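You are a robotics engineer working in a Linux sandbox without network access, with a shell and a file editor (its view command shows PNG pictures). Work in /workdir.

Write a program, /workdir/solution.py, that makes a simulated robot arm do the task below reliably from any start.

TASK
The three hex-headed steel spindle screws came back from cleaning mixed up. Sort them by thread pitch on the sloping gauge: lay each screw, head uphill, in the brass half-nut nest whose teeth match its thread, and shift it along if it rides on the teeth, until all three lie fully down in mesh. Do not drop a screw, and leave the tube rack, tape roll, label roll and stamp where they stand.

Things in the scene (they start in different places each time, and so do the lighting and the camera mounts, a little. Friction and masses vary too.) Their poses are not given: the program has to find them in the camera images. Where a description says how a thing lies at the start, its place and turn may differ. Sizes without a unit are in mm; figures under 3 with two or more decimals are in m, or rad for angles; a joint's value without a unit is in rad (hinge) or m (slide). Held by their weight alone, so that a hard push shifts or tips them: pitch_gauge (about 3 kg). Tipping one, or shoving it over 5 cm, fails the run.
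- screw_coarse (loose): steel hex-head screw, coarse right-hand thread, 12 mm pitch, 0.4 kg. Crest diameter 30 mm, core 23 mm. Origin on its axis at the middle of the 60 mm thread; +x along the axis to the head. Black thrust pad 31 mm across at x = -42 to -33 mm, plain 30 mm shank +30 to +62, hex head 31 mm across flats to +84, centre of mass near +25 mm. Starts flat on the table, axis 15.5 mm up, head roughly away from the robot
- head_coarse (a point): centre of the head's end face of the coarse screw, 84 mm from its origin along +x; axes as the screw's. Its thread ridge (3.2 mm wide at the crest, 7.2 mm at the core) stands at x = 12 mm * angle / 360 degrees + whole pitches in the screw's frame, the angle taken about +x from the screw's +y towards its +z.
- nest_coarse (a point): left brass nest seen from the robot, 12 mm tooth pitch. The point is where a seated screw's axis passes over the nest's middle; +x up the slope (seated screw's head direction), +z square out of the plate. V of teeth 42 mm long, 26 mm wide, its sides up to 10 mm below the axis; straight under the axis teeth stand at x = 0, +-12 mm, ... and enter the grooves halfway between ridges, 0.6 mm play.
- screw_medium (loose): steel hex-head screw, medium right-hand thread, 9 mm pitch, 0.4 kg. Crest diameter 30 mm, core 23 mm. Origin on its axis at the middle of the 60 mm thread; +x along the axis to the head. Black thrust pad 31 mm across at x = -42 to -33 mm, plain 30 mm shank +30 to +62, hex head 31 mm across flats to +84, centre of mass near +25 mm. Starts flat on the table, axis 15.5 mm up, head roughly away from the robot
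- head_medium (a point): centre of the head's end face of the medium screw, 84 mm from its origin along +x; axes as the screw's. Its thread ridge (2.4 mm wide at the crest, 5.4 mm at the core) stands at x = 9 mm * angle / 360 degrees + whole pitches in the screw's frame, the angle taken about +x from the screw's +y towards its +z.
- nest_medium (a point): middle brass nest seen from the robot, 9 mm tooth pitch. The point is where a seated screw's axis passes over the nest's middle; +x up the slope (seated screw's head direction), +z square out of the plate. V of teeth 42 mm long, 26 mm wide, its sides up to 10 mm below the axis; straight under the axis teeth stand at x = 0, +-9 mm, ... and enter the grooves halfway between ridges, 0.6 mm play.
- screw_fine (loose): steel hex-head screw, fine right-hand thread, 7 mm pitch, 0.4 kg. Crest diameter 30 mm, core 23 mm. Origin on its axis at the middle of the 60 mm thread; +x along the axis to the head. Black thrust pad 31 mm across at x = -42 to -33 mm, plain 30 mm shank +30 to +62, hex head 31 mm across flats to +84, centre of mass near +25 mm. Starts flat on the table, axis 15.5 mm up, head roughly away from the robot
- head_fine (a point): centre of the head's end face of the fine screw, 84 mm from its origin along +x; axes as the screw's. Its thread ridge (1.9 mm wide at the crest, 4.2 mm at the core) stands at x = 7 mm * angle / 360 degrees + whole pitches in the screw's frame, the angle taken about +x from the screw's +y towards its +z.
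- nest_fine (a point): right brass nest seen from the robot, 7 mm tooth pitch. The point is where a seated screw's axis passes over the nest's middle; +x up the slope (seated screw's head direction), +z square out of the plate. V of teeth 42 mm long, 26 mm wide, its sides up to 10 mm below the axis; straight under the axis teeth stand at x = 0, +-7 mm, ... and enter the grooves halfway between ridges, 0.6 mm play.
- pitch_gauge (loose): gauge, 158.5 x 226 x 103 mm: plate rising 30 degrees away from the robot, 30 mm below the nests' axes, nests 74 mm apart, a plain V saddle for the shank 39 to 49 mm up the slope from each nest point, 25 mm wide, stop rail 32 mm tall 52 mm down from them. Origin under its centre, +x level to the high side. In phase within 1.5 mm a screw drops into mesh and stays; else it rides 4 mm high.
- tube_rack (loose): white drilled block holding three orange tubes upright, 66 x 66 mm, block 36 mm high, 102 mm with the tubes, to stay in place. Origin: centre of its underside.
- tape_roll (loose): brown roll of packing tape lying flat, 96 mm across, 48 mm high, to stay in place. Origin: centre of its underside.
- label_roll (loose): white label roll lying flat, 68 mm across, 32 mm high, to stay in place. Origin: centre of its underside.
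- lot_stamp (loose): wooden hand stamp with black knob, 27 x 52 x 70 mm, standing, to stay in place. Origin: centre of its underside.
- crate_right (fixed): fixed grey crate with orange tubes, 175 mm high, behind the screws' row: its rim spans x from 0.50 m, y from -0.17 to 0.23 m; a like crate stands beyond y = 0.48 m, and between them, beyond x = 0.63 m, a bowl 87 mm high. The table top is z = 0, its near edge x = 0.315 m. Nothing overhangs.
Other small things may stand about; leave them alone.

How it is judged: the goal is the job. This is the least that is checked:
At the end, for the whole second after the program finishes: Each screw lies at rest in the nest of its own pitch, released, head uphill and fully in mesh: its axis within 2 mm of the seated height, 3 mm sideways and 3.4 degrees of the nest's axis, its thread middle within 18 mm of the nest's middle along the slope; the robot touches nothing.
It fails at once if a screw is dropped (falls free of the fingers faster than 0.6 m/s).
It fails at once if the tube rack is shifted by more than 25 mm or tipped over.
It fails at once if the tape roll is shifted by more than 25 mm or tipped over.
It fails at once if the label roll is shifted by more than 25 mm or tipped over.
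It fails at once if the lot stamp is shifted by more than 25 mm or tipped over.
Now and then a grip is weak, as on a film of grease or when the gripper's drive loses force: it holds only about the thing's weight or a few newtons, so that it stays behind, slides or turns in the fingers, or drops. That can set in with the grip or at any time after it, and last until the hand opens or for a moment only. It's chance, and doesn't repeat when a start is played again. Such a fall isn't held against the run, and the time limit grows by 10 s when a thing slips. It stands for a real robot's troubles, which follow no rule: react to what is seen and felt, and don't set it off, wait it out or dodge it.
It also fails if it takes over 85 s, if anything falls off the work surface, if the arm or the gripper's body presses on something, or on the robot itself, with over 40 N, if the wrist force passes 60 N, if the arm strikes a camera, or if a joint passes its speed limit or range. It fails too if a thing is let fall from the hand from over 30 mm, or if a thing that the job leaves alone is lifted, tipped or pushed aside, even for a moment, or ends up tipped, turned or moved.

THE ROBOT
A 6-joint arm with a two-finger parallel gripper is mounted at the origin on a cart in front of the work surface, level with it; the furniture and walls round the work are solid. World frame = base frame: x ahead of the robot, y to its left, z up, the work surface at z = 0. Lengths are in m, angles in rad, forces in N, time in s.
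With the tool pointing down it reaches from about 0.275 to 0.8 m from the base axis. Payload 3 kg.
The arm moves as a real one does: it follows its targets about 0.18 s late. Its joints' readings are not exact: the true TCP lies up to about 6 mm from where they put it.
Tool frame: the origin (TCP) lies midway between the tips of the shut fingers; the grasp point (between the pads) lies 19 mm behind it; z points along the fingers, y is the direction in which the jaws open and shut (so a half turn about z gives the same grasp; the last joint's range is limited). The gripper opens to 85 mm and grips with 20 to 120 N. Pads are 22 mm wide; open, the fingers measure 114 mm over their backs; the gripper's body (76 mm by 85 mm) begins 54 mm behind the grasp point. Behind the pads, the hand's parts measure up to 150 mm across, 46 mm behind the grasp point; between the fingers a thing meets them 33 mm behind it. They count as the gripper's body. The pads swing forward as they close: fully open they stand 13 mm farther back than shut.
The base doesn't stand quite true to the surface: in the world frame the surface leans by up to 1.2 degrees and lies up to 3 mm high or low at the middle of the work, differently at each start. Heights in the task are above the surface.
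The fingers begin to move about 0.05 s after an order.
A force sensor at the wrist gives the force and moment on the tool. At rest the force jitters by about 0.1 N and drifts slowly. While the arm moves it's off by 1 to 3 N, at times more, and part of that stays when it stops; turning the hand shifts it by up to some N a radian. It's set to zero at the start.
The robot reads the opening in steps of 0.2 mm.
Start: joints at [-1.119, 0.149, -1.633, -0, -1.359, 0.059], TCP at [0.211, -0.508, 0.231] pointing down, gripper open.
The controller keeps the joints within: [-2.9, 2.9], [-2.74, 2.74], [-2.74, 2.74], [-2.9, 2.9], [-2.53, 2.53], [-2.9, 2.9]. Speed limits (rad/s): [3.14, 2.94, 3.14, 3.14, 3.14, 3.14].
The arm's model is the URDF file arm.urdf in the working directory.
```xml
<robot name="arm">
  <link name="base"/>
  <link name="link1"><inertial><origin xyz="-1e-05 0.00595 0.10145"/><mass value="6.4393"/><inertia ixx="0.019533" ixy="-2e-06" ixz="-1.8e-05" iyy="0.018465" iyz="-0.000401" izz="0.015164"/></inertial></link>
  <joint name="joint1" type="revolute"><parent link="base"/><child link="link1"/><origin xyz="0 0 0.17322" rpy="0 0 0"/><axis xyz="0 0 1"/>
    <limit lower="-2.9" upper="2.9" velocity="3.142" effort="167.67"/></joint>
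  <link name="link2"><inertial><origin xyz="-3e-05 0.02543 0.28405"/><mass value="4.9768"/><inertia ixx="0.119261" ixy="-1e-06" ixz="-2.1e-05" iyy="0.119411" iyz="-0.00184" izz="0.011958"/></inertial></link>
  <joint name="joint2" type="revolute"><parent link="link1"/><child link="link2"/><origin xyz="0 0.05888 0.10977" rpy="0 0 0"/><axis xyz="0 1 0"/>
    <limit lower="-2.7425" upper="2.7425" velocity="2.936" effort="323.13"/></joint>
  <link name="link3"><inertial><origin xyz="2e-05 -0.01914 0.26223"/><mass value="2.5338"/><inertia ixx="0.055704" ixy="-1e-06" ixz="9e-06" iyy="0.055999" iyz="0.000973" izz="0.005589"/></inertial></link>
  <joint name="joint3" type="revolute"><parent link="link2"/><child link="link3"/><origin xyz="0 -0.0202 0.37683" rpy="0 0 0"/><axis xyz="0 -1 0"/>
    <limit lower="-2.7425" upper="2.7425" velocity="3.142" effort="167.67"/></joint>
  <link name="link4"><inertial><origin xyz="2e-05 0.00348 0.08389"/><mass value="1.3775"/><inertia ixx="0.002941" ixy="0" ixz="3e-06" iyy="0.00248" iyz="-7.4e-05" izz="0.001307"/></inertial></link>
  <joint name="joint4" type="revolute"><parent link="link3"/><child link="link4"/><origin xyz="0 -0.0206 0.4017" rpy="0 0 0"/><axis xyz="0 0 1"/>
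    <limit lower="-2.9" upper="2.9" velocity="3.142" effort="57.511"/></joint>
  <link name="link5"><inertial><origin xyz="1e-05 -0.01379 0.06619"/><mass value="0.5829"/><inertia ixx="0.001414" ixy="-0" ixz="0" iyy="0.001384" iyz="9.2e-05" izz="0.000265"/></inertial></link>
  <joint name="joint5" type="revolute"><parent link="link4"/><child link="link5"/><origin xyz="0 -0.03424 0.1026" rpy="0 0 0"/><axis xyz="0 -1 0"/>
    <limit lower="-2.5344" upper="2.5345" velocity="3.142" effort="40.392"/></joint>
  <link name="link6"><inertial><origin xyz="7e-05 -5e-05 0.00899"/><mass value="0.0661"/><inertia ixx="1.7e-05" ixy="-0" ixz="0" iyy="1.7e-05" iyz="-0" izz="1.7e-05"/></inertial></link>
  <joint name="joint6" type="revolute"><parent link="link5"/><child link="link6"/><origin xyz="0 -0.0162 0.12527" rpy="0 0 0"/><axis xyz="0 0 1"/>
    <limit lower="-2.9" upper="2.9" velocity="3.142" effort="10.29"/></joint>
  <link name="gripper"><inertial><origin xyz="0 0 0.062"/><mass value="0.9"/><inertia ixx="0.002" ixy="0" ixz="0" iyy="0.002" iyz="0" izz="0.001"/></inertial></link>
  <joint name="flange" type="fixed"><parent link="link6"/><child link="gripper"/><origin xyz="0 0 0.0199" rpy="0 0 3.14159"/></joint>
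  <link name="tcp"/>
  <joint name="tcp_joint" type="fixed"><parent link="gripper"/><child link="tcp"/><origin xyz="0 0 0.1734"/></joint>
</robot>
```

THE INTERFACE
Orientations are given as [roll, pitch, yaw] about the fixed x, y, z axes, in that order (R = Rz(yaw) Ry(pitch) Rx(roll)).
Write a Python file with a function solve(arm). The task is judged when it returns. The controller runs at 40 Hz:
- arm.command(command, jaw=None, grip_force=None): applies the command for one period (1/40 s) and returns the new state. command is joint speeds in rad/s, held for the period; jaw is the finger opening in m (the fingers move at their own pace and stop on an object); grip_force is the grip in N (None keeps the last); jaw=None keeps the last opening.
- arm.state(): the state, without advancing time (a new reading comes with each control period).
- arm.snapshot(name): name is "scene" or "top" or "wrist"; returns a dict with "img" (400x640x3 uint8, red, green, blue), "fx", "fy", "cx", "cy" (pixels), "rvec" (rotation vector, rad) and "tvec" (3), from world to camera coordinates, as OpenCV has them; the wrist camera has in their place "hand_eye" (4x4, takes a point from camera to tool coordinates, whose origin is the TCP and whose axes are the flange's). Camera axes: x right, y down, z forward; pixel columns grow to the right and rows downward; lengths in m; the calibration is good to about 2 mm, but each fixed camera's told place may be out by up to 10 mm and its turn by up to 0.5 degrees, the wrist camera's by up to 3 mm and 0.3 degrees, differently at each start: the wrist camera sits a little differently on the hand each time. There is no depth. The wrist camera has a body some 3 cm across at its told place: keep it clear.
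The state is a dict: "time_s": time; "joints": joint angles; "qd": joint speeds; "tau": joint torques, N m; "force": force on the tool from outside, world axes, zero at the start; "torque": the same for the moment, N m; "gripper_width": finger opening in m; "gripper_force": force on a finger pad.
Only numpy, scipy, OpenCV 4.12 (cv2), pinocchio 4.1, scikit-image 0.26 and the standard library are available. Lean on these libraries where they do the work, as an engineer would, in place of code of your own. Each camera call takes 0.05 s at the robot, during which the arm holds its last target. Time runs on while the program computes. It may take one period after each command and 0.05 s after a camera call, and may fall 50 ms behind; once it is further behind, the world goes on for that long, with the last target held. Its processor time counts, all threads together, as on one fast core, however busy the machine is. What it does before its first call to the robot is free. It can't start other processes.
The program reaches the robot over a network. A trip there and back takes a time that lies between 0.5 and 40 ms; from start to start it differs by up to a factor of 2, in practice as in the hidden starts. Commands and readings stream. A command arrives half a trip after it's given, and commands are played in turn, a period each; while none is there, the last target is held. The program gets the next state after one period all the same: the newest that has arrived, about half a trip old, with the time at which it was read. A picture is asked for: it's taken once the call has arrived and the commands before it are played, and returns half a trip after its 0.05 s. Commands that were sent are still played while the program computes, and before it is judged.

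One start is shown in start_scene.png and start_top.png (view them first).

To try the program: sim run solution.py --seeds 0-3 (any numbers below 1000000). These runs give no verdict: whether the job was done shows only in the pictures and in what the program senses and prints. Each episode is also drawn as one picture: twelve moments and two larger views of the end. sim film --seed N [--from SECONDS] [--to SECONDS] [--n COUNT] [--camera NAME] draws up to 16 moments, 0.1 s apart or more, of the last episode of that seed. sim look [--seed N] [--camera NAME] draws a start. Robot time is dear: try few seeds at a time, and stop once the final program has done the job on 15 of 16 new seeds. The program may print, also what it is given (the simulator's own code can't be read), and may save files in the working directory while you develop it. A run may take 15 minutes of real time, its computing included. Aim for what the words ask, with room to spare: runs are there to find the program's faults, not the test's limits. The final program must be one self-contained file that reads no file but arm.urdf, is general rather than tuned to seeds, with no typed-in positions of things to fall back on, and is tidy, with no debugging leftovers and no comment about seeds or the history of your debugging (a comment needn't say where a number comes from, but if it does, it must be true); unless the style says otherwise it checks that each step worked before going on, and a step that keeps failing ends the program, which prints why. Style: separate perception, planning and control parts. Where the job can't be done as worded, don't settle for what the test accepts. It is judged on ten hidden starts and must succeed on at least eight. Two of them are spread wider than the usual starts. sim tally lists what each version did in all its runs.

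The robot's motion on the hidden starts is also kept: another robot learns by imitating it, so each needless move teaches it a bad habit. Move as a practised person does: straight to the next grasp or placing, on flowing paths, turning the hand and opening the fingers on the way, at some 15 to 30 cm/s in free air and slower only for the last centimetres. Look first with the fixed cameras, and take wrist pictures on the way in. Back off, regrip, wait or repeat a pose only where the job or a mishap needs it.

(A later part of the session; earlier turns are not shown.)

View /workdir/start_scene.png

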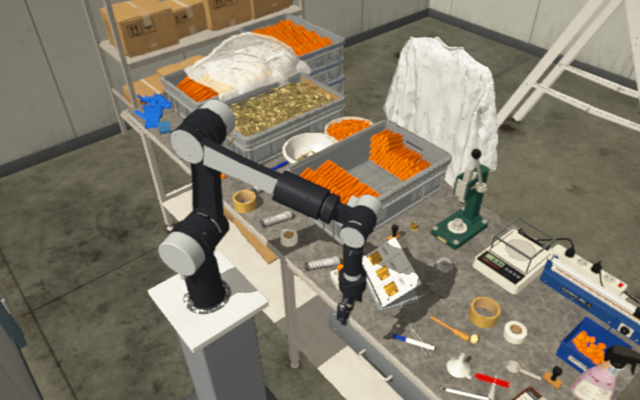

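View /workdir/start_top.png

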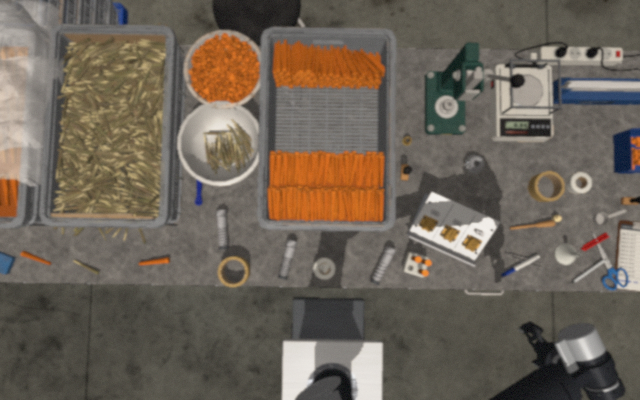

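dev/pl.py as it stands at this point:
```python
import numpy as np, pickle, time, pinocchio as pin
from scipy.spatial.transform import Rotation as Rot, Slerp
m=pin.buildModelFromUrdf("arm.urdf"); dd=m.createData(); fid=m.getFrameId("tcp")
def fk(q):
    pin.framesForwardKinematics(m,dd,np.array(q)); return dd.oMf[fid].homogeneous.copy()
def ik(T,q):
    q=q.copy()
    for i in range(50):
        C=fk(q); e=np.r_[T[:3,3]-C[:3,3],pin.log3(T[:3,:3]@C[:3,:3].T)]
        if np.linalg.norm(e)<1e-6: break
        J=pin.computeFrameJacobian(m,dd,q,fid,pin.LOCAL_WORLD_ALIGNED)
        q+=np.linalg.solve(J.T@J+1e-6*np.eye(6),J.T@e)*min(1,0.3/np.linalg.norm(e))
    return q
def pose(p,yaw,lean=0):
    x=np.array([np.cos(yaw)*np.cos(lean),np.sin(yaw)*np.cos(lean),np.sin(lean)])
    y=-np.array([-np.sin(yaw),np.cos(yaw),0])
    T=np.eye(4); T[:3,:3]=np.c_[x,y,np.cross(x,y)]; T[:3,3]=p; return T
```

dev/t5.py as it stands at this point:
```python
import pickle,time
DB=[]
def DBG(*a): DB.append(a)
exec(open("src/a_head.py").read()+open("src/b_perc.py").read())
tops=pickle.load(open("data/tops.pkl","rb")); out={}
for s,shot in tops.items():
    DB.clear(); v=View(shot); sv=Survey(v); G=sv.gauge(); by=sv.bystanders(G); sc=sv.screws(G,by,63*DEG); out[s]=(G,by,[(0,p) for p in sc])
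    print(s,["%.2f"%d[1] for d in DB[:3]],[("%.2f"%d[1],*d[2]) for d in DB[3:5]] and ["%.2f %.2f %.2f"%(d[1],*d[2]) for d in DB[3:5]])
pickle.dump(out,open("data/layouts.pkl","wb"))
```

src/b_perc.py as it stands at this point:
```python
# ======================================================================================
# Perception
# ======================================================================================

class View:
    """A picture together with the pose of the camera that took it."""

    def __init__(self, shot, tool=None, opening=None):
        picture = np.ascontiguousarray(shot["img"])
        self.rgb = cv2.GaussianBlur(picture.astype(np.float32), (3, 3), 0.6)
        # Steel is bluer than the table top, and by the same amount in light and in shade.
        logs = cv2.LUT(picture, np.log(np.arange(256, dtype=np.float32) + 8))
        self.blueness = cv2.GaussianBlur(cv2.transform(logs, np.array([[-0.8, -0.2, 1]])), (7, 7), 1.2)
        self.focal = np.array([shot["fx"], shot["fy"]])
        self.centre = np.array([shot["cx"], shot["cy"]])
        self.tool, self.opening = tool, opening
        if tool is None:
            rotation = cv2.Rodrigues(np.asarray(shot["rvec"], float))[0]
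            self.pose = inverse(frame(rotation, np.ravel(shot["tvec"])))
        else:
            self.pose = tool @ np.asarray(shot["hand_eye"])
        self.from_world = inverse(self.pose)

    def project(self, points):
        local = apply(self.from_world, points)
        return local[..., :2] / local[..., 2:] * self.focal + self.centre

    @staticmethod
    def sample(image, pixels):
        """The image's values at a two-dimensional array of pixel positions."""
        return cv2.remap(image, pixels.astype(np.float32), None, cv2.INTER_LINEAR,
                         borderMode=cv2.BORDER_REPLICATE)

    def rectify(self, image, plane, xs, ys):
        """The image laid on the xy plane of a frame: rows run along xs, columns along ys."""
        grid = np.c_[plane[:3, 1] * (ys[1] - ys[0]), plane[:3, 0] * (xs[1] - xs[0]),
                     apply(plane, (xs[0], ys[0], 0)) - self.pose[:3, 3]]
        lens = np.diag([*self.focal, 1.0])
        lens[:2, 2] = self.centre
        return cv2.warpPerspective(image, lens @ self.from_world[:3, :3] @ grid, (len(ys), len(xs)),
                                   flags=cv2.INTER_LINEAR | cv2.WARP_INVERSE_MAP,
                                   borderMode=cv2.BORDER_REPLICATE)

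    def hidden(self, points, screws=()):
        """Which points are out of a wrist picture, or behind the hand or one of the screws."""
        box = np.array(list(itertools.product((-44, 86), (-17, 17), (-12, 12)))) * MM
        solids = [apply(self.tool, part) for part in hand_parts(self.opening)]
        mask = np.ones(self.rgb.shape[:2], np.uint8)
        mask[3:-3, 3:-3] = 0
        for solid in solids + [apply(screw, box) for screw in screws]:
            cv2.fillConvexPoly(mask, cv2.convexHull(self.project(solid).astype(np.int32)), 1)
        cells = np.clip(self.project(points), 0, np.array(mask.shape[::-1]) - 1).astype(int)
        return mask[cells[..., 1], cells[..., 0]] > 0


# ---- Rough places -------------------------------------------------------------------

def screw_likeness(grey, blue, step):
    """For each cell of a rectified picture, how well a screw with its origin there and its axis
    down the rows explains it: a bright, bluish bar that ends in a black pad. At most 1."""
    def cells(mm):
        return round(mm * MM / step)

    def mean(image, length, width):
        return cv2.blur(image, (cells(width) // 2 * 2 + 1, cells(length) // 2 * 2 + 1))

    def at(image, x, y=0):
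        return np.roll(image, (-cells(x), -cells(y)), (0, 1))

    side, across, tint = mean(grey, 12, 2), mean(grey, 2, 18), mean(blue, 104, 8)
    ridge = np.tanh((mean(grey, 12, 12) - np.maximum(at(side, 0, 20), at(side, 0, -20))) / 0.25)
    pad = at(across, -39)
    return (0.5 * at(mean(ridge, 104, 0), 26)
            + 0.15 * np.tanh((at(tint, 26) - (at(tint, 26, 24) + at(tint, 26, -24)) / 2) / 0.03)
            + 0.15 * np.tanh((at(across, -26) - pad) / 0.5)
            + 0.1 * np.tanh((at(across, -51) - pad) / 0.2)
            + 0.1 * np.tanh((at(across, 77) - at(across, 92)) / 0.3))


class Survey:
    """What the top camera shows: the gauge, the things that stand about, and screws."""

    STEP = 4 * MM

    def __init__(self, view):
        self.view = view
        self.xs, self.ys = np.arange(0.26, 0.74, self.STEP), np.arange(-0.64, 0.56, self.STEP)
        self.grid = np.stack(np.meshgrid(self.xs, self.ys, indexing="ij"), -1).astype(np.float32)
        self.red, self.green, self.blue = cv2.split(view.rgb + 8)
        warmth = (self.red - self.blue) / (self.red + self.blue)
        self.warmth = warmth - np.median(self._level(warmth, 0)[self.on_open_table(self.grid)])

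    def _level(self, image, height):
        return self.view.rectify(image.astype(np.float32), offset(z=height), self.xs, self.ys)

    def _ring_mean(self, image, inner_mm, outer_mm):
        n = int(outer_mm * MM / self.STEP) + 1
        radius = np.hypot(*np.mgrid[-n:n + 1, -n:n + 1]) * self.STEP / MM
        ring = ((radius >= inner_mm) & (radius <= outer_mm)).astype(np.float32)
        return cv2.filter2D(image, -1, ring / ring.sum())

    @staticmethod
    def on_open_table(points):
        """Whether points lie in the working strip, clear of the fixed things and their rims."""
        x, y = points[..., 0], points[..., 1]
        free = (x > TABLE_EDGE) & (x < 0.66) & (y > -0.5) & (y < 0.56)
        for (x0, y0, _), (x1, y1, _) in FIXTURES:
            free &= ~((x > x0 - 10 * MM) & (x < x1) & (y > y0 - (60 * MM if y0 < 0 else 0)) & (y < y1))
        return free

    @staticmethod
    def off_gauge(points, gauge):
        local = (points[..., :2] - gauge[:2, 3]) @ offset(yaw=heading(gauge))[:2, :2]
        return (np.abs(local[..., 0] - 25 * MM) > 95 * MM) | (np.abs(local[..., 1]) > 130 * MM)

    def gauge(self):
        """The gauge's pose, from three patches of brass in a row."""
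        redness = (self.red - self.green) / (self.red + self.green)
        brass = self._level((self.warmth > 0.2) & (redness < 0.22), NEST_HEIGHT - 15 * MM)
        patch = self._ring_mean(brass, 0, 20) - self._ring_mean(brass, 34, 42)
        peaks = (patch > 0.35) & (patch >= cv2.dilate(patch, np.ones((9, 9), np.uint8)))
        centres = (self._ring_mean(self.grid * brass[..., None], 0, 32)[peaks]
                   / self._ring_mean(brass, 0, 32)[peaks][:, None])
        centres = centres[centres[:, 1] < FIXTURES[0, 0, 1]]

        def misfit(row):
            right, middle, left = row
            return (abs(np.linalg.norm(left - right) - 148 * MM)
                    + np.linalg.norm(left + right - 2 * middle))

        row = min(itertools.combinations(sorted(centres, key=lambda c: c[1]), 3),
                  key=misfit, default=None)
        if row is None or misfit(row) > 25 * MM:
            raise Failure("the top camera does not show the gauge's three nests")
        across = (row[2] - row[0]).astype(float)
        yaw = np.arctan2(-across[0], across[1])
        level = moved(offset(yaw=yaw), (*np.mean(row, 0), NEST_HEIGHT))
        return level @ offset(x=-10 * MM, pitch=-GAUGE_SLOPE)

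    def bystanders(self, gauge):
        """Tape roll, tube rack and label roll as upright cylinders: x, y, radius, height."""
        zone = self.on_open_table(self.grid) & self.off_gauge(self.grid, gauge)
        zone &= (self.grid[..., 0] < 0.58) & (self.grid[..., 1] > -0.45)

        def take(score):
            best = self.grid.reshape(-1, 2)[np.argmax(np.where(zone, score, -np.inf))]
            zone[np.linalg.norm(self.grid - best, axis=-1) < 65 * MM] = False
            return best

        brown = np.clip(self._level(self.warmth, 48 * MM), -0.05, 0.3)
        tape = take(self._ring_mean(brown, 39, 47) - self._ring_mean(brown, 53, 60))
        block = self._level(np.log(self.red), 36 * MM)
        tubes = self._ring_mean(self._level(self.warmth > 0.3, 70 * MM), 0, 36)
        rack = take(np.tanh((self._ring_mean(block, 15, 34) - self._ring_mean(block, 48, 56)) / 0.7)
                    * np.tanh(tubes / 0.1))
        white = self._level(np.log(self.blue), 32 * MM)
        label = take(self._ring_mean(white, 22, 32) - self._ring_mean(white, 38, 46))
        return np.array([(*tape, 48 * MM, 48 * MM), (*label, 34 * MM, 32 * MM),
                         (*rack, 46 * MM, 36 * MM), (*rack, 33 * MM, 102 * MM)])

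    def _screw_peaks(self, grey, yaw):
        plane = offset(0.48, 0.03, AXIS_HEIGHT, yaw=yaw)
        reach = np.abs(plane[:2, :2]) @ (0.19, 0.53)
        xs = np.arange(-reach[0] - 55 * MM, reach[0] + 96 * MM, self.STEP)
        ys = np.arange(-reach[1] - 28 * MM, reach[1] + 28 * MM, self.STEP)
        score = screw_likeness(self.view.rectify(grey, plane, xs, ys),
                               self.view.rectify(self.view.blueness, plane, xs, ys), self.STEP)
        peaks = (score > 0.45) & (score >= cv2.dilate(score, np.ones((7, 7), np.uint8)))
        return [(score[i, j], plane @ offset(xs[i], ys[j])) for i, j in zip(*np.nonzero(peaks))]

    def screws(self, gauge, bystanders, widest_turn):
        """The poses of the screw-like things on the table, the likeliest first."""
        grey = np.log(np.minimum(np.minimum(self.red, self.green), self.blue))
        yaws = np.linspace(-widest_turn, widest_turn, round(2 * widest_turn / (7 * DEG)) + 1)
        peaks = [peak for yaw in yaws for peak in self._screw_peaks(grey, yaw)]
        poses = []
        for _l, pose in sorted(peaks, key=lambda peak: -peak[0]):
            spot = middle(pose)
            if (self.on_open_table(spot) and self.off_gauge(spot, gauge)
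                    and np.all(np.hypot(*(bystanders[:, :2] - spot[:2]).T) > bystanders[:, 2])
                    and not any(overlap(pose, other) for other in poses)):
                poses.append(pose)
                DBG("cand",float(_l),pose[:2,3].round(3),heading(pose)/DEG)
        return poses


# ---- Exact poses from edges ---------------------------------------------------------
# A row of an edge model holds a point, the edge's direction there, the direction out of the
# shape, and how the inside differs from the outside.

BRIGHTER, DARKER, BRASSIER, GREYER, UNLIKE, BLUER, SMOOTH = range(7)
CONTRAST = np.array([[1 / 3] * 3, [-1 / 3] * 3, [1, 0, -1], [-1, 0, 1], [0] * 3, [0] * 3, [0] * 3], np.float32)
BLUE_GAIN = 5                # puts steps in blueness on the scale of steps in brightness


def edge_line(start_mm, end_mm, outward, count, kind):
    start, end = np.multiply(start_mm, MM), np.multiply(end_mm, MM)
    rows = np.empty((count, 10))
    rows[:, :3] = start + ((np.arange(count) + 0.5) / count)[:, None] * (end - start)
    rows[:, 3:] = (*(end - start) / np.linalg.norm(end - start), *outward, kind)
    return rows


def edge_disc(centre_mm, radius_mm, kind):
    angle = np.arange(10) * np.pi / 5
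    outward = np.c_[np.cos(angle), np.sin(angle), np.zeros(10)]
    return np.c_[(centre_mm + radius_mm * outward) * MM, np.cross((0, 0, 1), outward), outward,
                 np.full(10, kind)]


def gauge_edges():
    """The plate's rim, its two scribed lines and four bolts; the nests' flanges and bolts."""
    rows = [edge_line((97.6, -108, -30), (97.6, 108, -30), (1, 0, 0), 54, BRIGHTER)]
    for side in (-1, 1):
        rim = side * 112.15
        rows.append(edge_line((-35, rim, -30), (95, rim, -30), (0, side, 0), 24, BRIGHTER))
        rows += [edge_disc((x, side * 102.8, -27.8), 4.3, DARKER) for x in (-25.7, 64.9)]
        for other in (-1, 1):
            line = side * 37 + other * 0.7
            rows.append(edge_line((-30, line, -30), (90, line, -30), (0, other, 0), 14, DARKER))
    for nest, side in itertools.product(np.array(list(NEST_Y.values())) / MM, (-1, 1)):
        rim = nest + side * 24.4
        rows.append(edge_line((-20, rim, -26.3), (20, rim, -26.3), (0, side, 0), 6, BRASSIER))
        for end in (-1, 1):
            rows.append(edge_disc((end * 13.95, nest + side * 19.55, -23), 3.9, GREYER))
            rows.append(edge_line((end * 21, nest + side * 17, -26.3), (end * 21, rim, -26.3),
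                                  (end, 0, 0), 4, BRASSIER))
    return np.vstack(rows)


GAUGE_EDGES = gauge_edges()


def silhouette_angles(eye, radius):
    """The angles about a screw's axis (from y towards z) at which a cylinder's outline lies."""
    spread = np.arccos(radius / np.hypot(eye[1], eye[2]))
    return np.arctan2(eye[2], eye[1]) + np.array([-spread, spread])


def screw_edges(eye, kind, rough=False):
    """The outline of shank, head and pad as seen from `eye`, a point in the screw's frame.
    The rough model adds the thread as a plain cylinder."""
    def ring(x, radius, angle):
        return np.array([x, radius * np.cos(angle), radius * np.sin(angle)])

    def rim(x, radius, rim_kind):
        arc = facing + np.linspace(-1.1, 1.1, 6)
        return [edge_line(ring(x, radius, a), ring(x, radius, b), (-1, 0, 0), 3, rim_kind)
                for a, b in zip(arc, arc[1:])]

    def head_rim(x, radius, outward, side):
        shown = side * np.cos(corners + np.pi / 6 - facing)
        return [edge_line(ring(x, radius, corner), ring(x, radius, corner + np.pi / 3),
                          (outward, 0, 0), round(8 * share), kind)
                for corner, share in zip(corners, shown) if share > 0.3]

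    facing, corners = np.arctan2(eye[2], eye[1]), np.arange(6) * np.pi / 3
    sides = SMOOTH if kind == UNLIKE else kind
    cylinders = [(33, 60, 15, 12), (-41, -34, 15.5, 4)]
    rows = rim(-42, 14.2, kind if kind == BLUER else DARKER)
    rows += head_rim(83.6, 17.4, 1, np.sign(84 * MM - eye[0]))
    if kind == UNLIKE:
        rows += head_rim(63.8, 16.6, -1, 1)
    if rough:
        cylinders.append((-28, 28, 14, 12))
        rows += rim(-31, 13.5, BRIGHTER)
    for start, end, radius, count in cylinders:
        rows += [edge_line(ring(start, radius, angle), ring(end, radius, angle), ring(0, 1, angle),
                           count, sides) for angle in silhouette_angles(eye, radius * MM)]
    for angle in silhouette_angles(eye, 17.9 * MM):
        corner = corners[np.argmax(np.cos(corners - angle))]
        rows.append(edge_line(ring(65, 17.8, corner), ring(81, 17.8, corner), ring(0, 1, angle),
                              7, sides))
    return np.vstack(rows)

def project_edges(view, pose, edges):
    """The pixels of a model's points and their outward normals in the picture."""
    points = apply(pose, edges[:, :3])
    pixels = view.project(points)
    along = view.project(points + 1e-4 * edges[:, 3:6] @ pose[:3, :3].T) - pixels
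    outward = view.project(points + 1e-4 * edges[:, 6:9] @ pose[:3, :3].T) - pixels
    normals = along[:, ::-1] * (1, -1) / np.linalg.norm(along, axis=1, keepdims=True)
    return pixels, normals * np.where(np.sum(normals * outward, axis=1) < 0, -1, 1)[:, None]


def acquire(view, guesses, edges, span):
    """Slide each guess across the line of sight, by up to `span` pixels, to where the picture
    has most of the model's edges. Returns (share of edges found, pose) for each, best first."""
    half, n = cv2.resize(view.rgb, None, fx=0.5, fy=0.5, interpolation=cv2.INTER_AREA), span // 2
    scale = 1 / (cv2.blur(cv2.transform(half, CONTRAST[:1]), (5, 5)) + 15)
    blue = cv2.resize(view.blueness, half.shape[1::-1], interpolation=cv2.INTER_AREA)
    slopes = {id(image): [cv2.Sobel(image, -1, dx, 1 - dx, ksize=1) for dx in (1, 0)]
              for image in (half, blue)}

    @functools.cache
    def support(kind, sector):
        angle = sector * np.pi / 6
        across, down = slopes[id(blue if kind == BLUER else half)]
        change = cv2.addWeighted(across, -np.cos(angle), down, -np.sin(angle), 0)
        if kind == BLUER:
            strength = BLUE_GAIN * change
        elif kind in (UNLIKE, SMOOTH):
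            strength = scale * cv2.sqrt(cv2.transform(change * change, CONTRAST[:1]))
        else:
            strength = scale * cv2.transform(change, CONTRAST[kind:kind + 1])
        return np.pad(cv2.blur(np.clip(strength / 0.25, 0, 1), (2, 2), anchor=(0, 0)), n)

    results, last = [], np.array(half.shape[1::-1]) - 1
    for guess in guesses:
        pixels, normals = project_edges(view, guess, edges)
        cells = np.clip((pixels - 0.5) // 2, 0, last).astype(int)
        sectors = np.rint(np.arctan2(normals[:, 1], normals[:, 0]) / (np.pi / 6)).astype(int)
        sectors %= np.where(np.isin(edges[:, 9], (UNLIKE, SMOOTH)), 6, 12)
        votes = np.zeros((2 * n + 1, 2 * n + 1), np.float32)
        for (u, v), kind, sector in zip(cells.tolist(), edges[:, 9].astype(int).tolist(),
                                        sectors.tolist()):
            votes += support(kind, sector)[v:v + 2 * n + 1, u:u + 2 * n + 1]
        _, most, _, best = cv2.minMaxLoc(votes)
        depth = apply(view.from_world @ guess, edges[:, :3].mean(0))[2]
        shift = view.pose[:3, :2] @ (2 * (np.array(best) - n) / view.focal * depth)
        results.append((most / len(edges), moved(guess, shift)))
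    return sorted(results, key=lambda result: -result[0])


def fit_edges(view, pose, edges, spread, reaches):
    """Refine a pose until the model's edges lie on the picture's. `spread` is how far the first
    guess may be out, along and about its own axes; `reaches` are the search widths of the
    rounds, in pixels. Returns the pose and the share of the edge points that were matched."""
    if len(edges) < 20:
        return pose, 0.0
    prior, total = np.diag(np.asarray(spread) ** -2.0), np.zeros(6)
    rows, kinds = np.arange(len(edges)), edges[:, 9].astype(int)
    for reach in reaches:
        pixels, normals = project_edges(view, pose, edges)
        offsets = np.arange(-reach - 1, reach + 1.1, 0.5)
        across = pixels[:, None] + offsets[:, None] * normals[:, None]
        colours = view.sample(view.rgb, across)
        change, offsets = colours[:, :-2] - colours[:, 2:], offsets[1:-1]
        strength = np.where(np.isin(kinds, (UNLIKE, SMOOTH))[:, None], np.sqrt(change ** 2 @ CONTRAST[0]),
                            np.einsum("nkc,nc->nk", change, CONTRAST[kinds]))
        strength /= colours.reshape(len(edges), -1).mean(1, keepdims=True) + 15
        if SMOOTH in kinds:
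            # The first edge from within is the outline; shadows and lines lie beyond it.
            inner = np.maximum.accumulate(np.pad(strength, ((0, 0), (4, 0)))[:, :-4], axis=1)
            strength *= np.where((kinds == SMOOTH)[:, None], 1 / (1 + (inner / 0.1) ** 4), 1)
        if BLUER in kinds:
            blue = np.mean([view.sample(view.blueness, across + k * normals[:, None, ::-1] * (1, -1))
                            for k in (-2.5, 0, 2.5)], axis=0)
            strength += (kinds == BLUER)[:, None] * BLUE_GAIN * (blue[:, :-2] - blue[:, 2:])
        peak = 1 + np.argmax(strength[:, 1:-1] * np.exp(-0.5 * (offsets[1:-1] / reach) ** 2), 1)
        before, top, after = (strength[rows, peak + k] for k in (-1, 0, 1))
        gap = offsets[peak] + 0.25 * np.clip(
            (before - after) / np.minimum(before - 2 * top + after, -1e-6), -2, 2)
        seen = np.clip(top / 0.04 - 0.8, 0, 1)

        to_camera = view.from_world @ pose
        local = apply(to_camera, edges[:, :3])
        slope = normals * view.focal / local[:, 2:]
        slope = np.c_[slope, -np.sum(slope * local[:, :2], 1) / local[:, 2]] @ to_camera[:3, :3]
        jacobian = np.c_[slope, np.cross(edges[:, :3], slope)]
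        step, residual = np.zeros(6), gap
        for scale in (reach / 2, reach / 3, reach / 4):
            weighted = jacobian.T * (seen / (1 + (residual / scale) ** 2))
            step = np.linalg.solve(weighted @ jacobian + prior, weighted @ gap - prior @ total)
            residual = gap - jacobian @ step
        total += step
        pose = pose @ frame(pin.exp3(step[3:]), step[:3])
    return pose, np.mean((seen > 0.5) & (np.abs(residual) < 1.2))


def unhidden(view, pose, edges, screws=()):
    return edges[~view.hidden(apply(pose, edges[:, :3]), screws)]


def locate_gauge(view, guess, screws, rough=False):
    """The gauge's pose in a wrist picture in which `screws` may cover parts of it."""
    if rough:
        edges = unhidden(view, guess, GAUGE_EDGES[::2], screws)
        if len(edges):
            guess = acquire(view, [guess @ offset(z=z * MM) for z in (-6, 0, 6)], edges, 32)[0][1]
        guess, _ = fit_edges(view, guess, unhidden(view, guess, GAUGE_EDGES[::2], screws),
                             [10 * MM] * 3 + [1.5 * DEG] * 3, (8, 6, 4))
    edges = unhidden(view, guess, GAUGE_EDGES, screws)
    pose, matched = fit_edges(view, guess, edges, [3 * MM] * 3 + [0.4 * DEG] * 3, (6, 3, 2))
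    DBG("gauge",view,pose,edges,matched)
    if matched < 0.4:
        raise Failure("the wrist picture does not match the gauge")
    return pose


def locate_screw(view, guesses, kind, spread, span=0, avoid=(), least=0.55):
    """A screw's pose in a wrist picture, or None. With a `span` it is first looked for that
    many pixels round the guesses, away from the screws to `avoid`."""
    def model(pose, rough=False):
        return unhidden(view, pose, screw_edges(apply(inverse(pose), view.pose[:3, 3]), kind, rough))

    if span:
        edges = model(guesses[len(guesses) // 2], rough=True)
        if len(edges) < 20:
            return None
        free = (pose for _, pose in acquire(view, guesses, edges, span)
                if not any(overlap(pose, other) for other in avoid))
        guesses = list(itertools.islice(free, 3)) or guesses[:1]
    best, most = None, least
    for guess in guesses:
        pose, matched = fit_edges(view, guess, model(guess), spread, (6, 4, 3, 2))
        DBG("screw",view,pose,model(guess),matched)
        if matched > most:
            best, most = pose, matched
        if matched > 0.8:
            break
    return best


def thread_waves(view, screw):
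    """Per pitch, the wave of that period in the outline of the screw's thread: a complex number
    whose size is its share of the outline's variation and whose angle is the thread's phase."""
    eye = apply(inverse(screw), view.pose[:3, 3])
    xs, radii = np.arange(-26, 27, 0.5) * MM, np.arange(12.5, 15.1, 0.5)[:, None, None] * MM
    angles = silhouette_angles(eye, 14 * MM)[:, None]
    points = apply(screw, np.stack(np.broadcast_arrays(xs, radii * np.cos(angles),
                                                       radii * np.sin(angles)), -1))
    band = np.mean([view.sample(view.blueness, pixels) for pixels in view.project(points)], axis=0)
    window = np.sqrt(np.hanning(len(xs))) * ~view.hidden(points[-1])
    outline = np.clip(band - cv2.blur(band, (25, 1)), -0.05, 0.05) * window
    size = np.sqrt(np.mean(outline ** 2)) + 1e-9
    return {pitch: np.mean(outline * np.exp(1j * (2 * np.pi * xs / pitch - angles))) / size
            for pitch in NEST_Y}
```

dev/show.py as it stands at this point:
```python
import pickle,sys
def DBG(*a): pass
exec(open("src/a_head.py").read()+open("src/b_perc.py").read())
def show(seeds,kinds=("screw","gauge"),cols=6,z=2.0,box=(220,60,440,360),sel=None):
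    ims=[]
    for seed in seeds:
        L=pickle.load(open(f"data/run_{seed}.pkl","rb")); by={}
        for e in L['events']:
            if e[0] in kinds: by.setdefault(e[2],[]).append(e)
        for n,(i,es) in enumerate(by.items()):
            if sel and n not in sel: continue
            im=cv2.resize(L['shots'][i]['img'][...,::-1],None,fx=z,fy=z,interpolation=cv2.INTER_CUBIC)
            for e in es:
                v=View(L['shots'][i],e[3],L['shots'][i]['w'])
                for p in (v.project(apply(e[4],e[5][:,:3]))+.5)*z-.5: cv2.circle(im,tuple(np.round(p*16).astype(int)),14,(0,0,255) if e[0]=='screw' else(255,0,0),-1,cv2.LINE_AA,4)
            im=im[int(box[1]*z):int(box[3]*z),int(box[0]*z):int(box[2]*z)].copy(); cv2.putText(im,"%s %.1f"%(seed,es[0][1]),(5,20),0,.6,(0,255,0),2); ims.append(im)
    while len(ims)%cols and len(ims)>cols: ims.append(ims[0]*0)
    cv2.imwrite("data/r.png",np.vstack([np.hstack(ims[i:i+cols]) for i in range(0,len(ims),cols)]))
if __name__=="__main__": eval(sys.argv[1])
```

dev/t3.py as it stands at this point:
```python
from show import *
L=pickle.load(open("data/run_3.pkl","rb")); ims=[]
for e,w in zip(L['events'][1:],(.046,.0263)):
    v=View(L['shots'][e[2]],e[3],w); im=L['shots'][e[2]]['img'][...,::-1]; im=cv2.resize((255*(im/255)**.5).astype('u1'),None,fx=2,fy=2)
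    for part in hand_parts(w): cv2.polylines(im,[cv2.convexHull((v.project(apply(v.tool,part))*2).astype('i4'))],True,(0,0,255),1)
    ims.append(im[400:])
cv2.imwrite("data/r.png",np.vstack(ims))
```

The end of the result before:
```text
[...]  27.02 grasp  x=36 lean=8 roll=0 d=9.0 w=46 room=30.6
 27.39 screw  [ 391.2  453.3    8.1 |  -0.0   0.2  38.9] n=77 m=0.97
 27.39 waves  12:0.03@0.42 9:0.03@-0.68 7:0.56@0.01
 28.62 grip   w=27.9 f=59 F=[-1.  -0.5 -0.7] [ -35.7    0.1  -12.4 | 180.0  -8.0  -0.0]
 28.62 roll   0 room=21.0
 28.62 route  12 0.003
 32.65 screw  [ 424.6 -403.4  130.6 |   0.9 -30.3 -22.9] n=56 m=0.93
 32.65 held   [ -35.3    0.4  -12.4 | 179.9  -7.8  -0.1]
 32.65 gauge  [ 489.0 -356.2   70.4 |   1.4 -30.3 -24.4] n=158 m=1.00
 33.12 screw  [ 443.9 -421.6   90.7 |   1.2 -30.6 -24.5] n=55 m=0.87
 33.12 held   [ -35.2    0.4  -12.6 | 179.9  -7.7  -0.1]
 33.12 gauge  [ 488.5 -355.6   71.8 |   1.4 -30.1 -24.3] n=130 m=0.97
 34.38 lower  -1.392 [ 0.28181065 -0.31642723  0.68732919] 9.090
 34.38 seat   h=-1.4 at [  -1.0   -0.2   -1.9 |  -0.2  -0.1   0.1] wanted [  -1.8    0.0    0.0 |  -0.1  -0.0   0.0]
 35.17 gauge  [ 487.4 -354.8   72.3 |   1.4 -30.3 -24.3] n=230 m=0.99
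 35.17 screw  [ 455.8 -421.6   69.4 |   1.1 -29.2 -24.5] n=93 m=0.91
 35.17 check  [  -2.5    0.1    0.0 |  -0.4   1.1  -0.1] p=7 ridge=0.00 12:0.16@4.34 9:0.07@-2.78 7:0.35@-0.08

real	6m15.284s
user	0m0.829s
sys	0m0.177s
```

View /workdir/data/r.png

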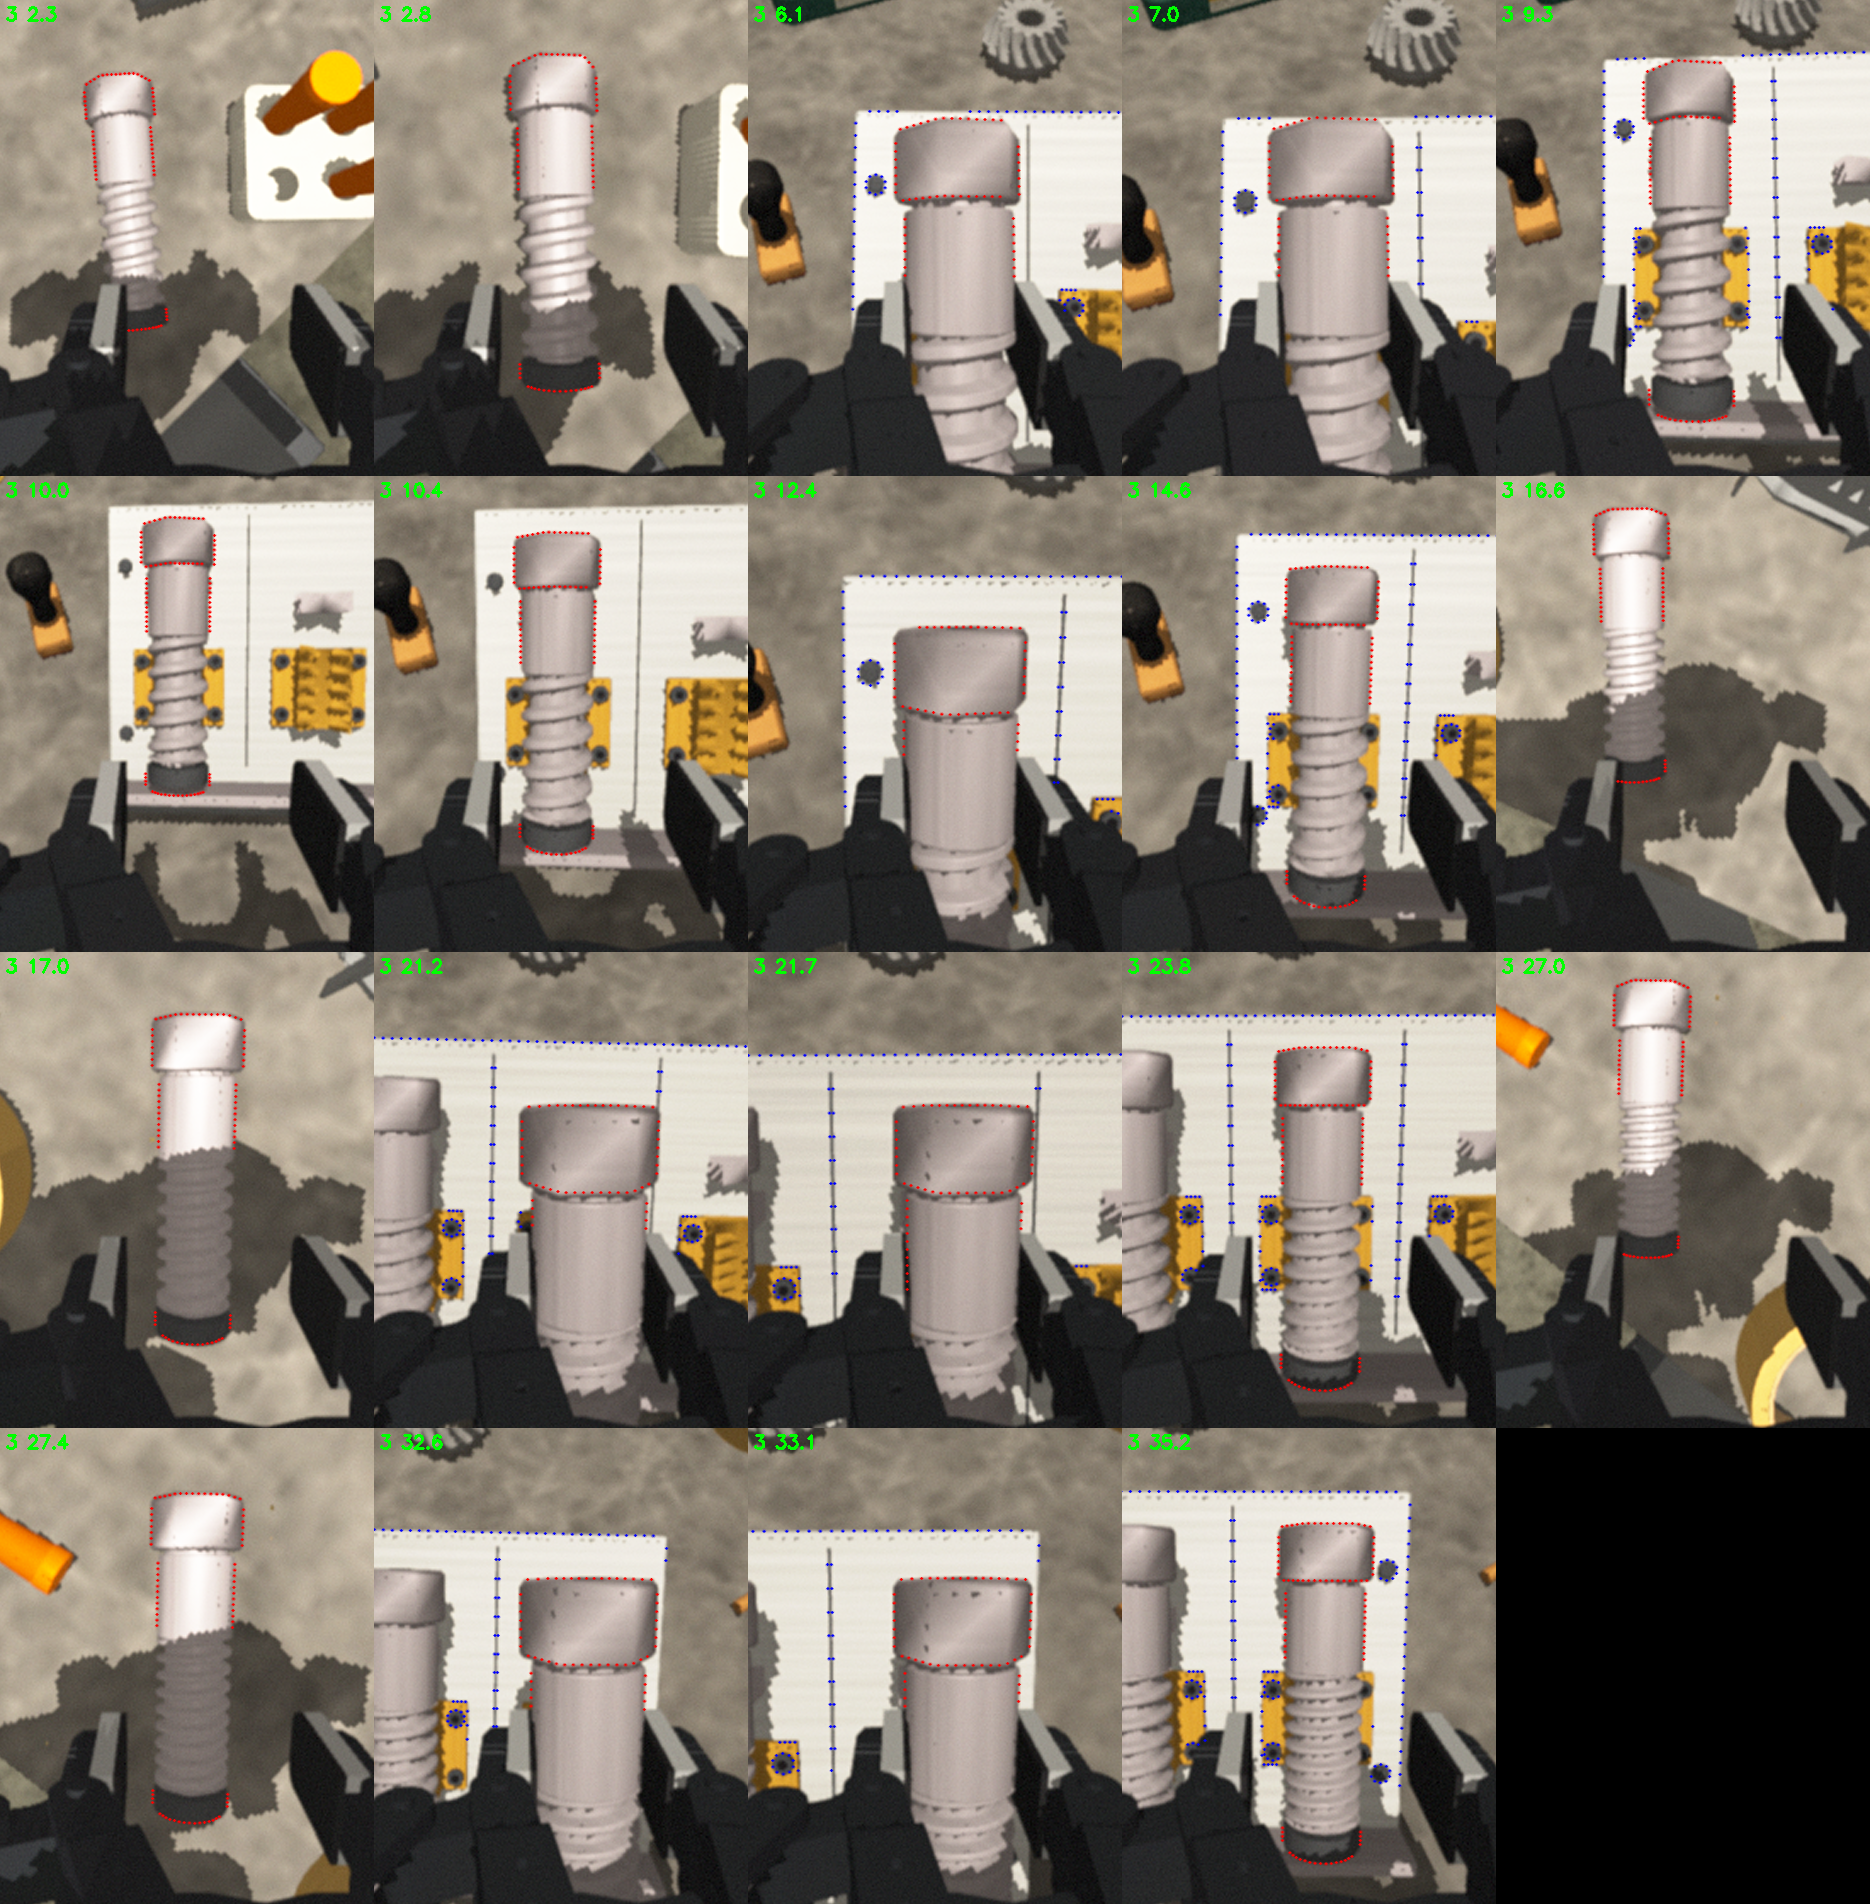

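```bash
cd /workdir; python - <<'E'
s=open("src/b_perc.py").read()
s=s.replace("rim(-42, 14.2, kind if kind == BLUER else DARKER)","rim(-42, 14.2, sides)")
open("src/b_perc.py","w").write(s)
E
cat > dev/t11.py <<'E'
import pickle,time,sys
DB=[]
def DBG(*a): DB.append(a)
exec(open("src/a_head.py").read()+open("src/b_perc.py").read())
np.set_printoptions(linewidth=200,suppress=True,precision=2)
for seed in sys.argv[1:]:
  L=pickle.load(open(f"data/run_{seed}.pkl","rb")); E=L['events']
  for i,e in enumerate(E):
    if e[0]=='check':
        g=[x for x in E[:i] if x[0]=='gauge'][-1]; s=L['shots'][g[2]]; v=View(s,g[3],s['w']); nest=g[4]@offset(y=NEST_Y[e[3]])
        guess=nest@offset(x=e[2][0,3]+.002,z=-.002,roll=np.arctan2(e[2][2,1],e[2][2,2]))
        p=locate_screw(v,[guess],UNLIKE,[4 * MM, 2 * MM, 4 * MM, 2 * DEG, 1.5 * DEG, 2 * DEG],24)
        l=inverse(nest)@p; w=thread_waves(v,nest)[e[3]]
        print(seed,"%5.1f p%2.0f"%(e[1],e[3]*1e3),l[:3,3]*1e3,pin.rpy.matrixToRpy(l[:3,:3])/DEG,"m%.2f"%DB[-1][4],"wave %.2f e=%.2f"%(abs(w),wrap(np.angle(w)/2/np.pi*e[3]+e[3]/4,e[3])*1e3),"eye",apply(inverse(nest),v.pose[:3,3]).round(3)*1e3)
E
python dev/t11.py 3
cat > dev/path.py <<'E'
import pickle,sys,numpy as np,cv2
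from pl import fk
ims=[]
for seed in sys.argv[1:]:
    L=pickle.load(open(f"data/run_{seed}.pkl","rb"))['states']
    t=np.array([l['time_s'] for l in L]); P=np.array([fk(l['joints'])[:3,3] for l in L]); v=np.array([np.linalg.norm(fk(l['joints']+l['qd']*.01)[:3,3]-p)*100 for l,p in zip(L,P)]); w=np.array([l['gripper_width'] for l in L])
    print(seed,"stalls",[(round(a,1),round(b,2)) for a,b in zip(t.tolist(),np.diff(t).tolist()) if b>0.125])
    im=np.full((560,1900,3),255,'u1'); cv2.rectangle(im,(int((.55-.23)*850),0),(int((.55+.17)*850),int(.15*850)),(200,200,200),-1)
    for i in range(len(t)-1):
        c=(0,0,220) if w[i]<.035 else (200,80,0)
        for f in(lambda k:((.55-P[k,1])*850,(.65-P[k,0])*850),lambda k:(950+(.55-P[k,1])*850,280-P[k,2]*1000),lambda k:(t[k]*45,555-v[k]*500)):
            cv2.line(im,tuple(map(int,f(i))),tuple(map(int,f(i+1))),c,1,cv2.LINE_AA)
    for s in(.15,.3): cv2.line(im,(0,int(555-s*500)),(1900,int(555-s*500)),(180,180,180))
    ims.append(im)
cv2.imwrite("data/r.png",np.vstack(ims))
E
python dev/path.py 3
```

View /workdir/data/r.png

```text
3   9.3 p12 [-4.93  0.46  2.37] [15.28 -0.27 -0.27] m0.82 wave 0.50 e=-0.28 eye [ 11.   3. 207.]
3  14.6 p12 [-3.2   0.95 -0.98] [11.34 -0.8  -0.84] m0.83 wave 0.33 e=0.01 eye [ 63.  22. 206.]
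3  23.8 p 9 [-2.13 -0.1  -4.08] [-0.33 -1.27 -0.06] m0.83 wave 0.39 e=-0.71 eye [ 66.  19. 204.]
3  35.2 p 7 [-1.87  0.26 -4.36] [-0.48 -1.6  -0.43] m0.76 wave 0.37 e=-0.81 eye [ 67.  20. 205.]
3 stalls [(2.3, 0.16), (6.1, 0.58)]
```

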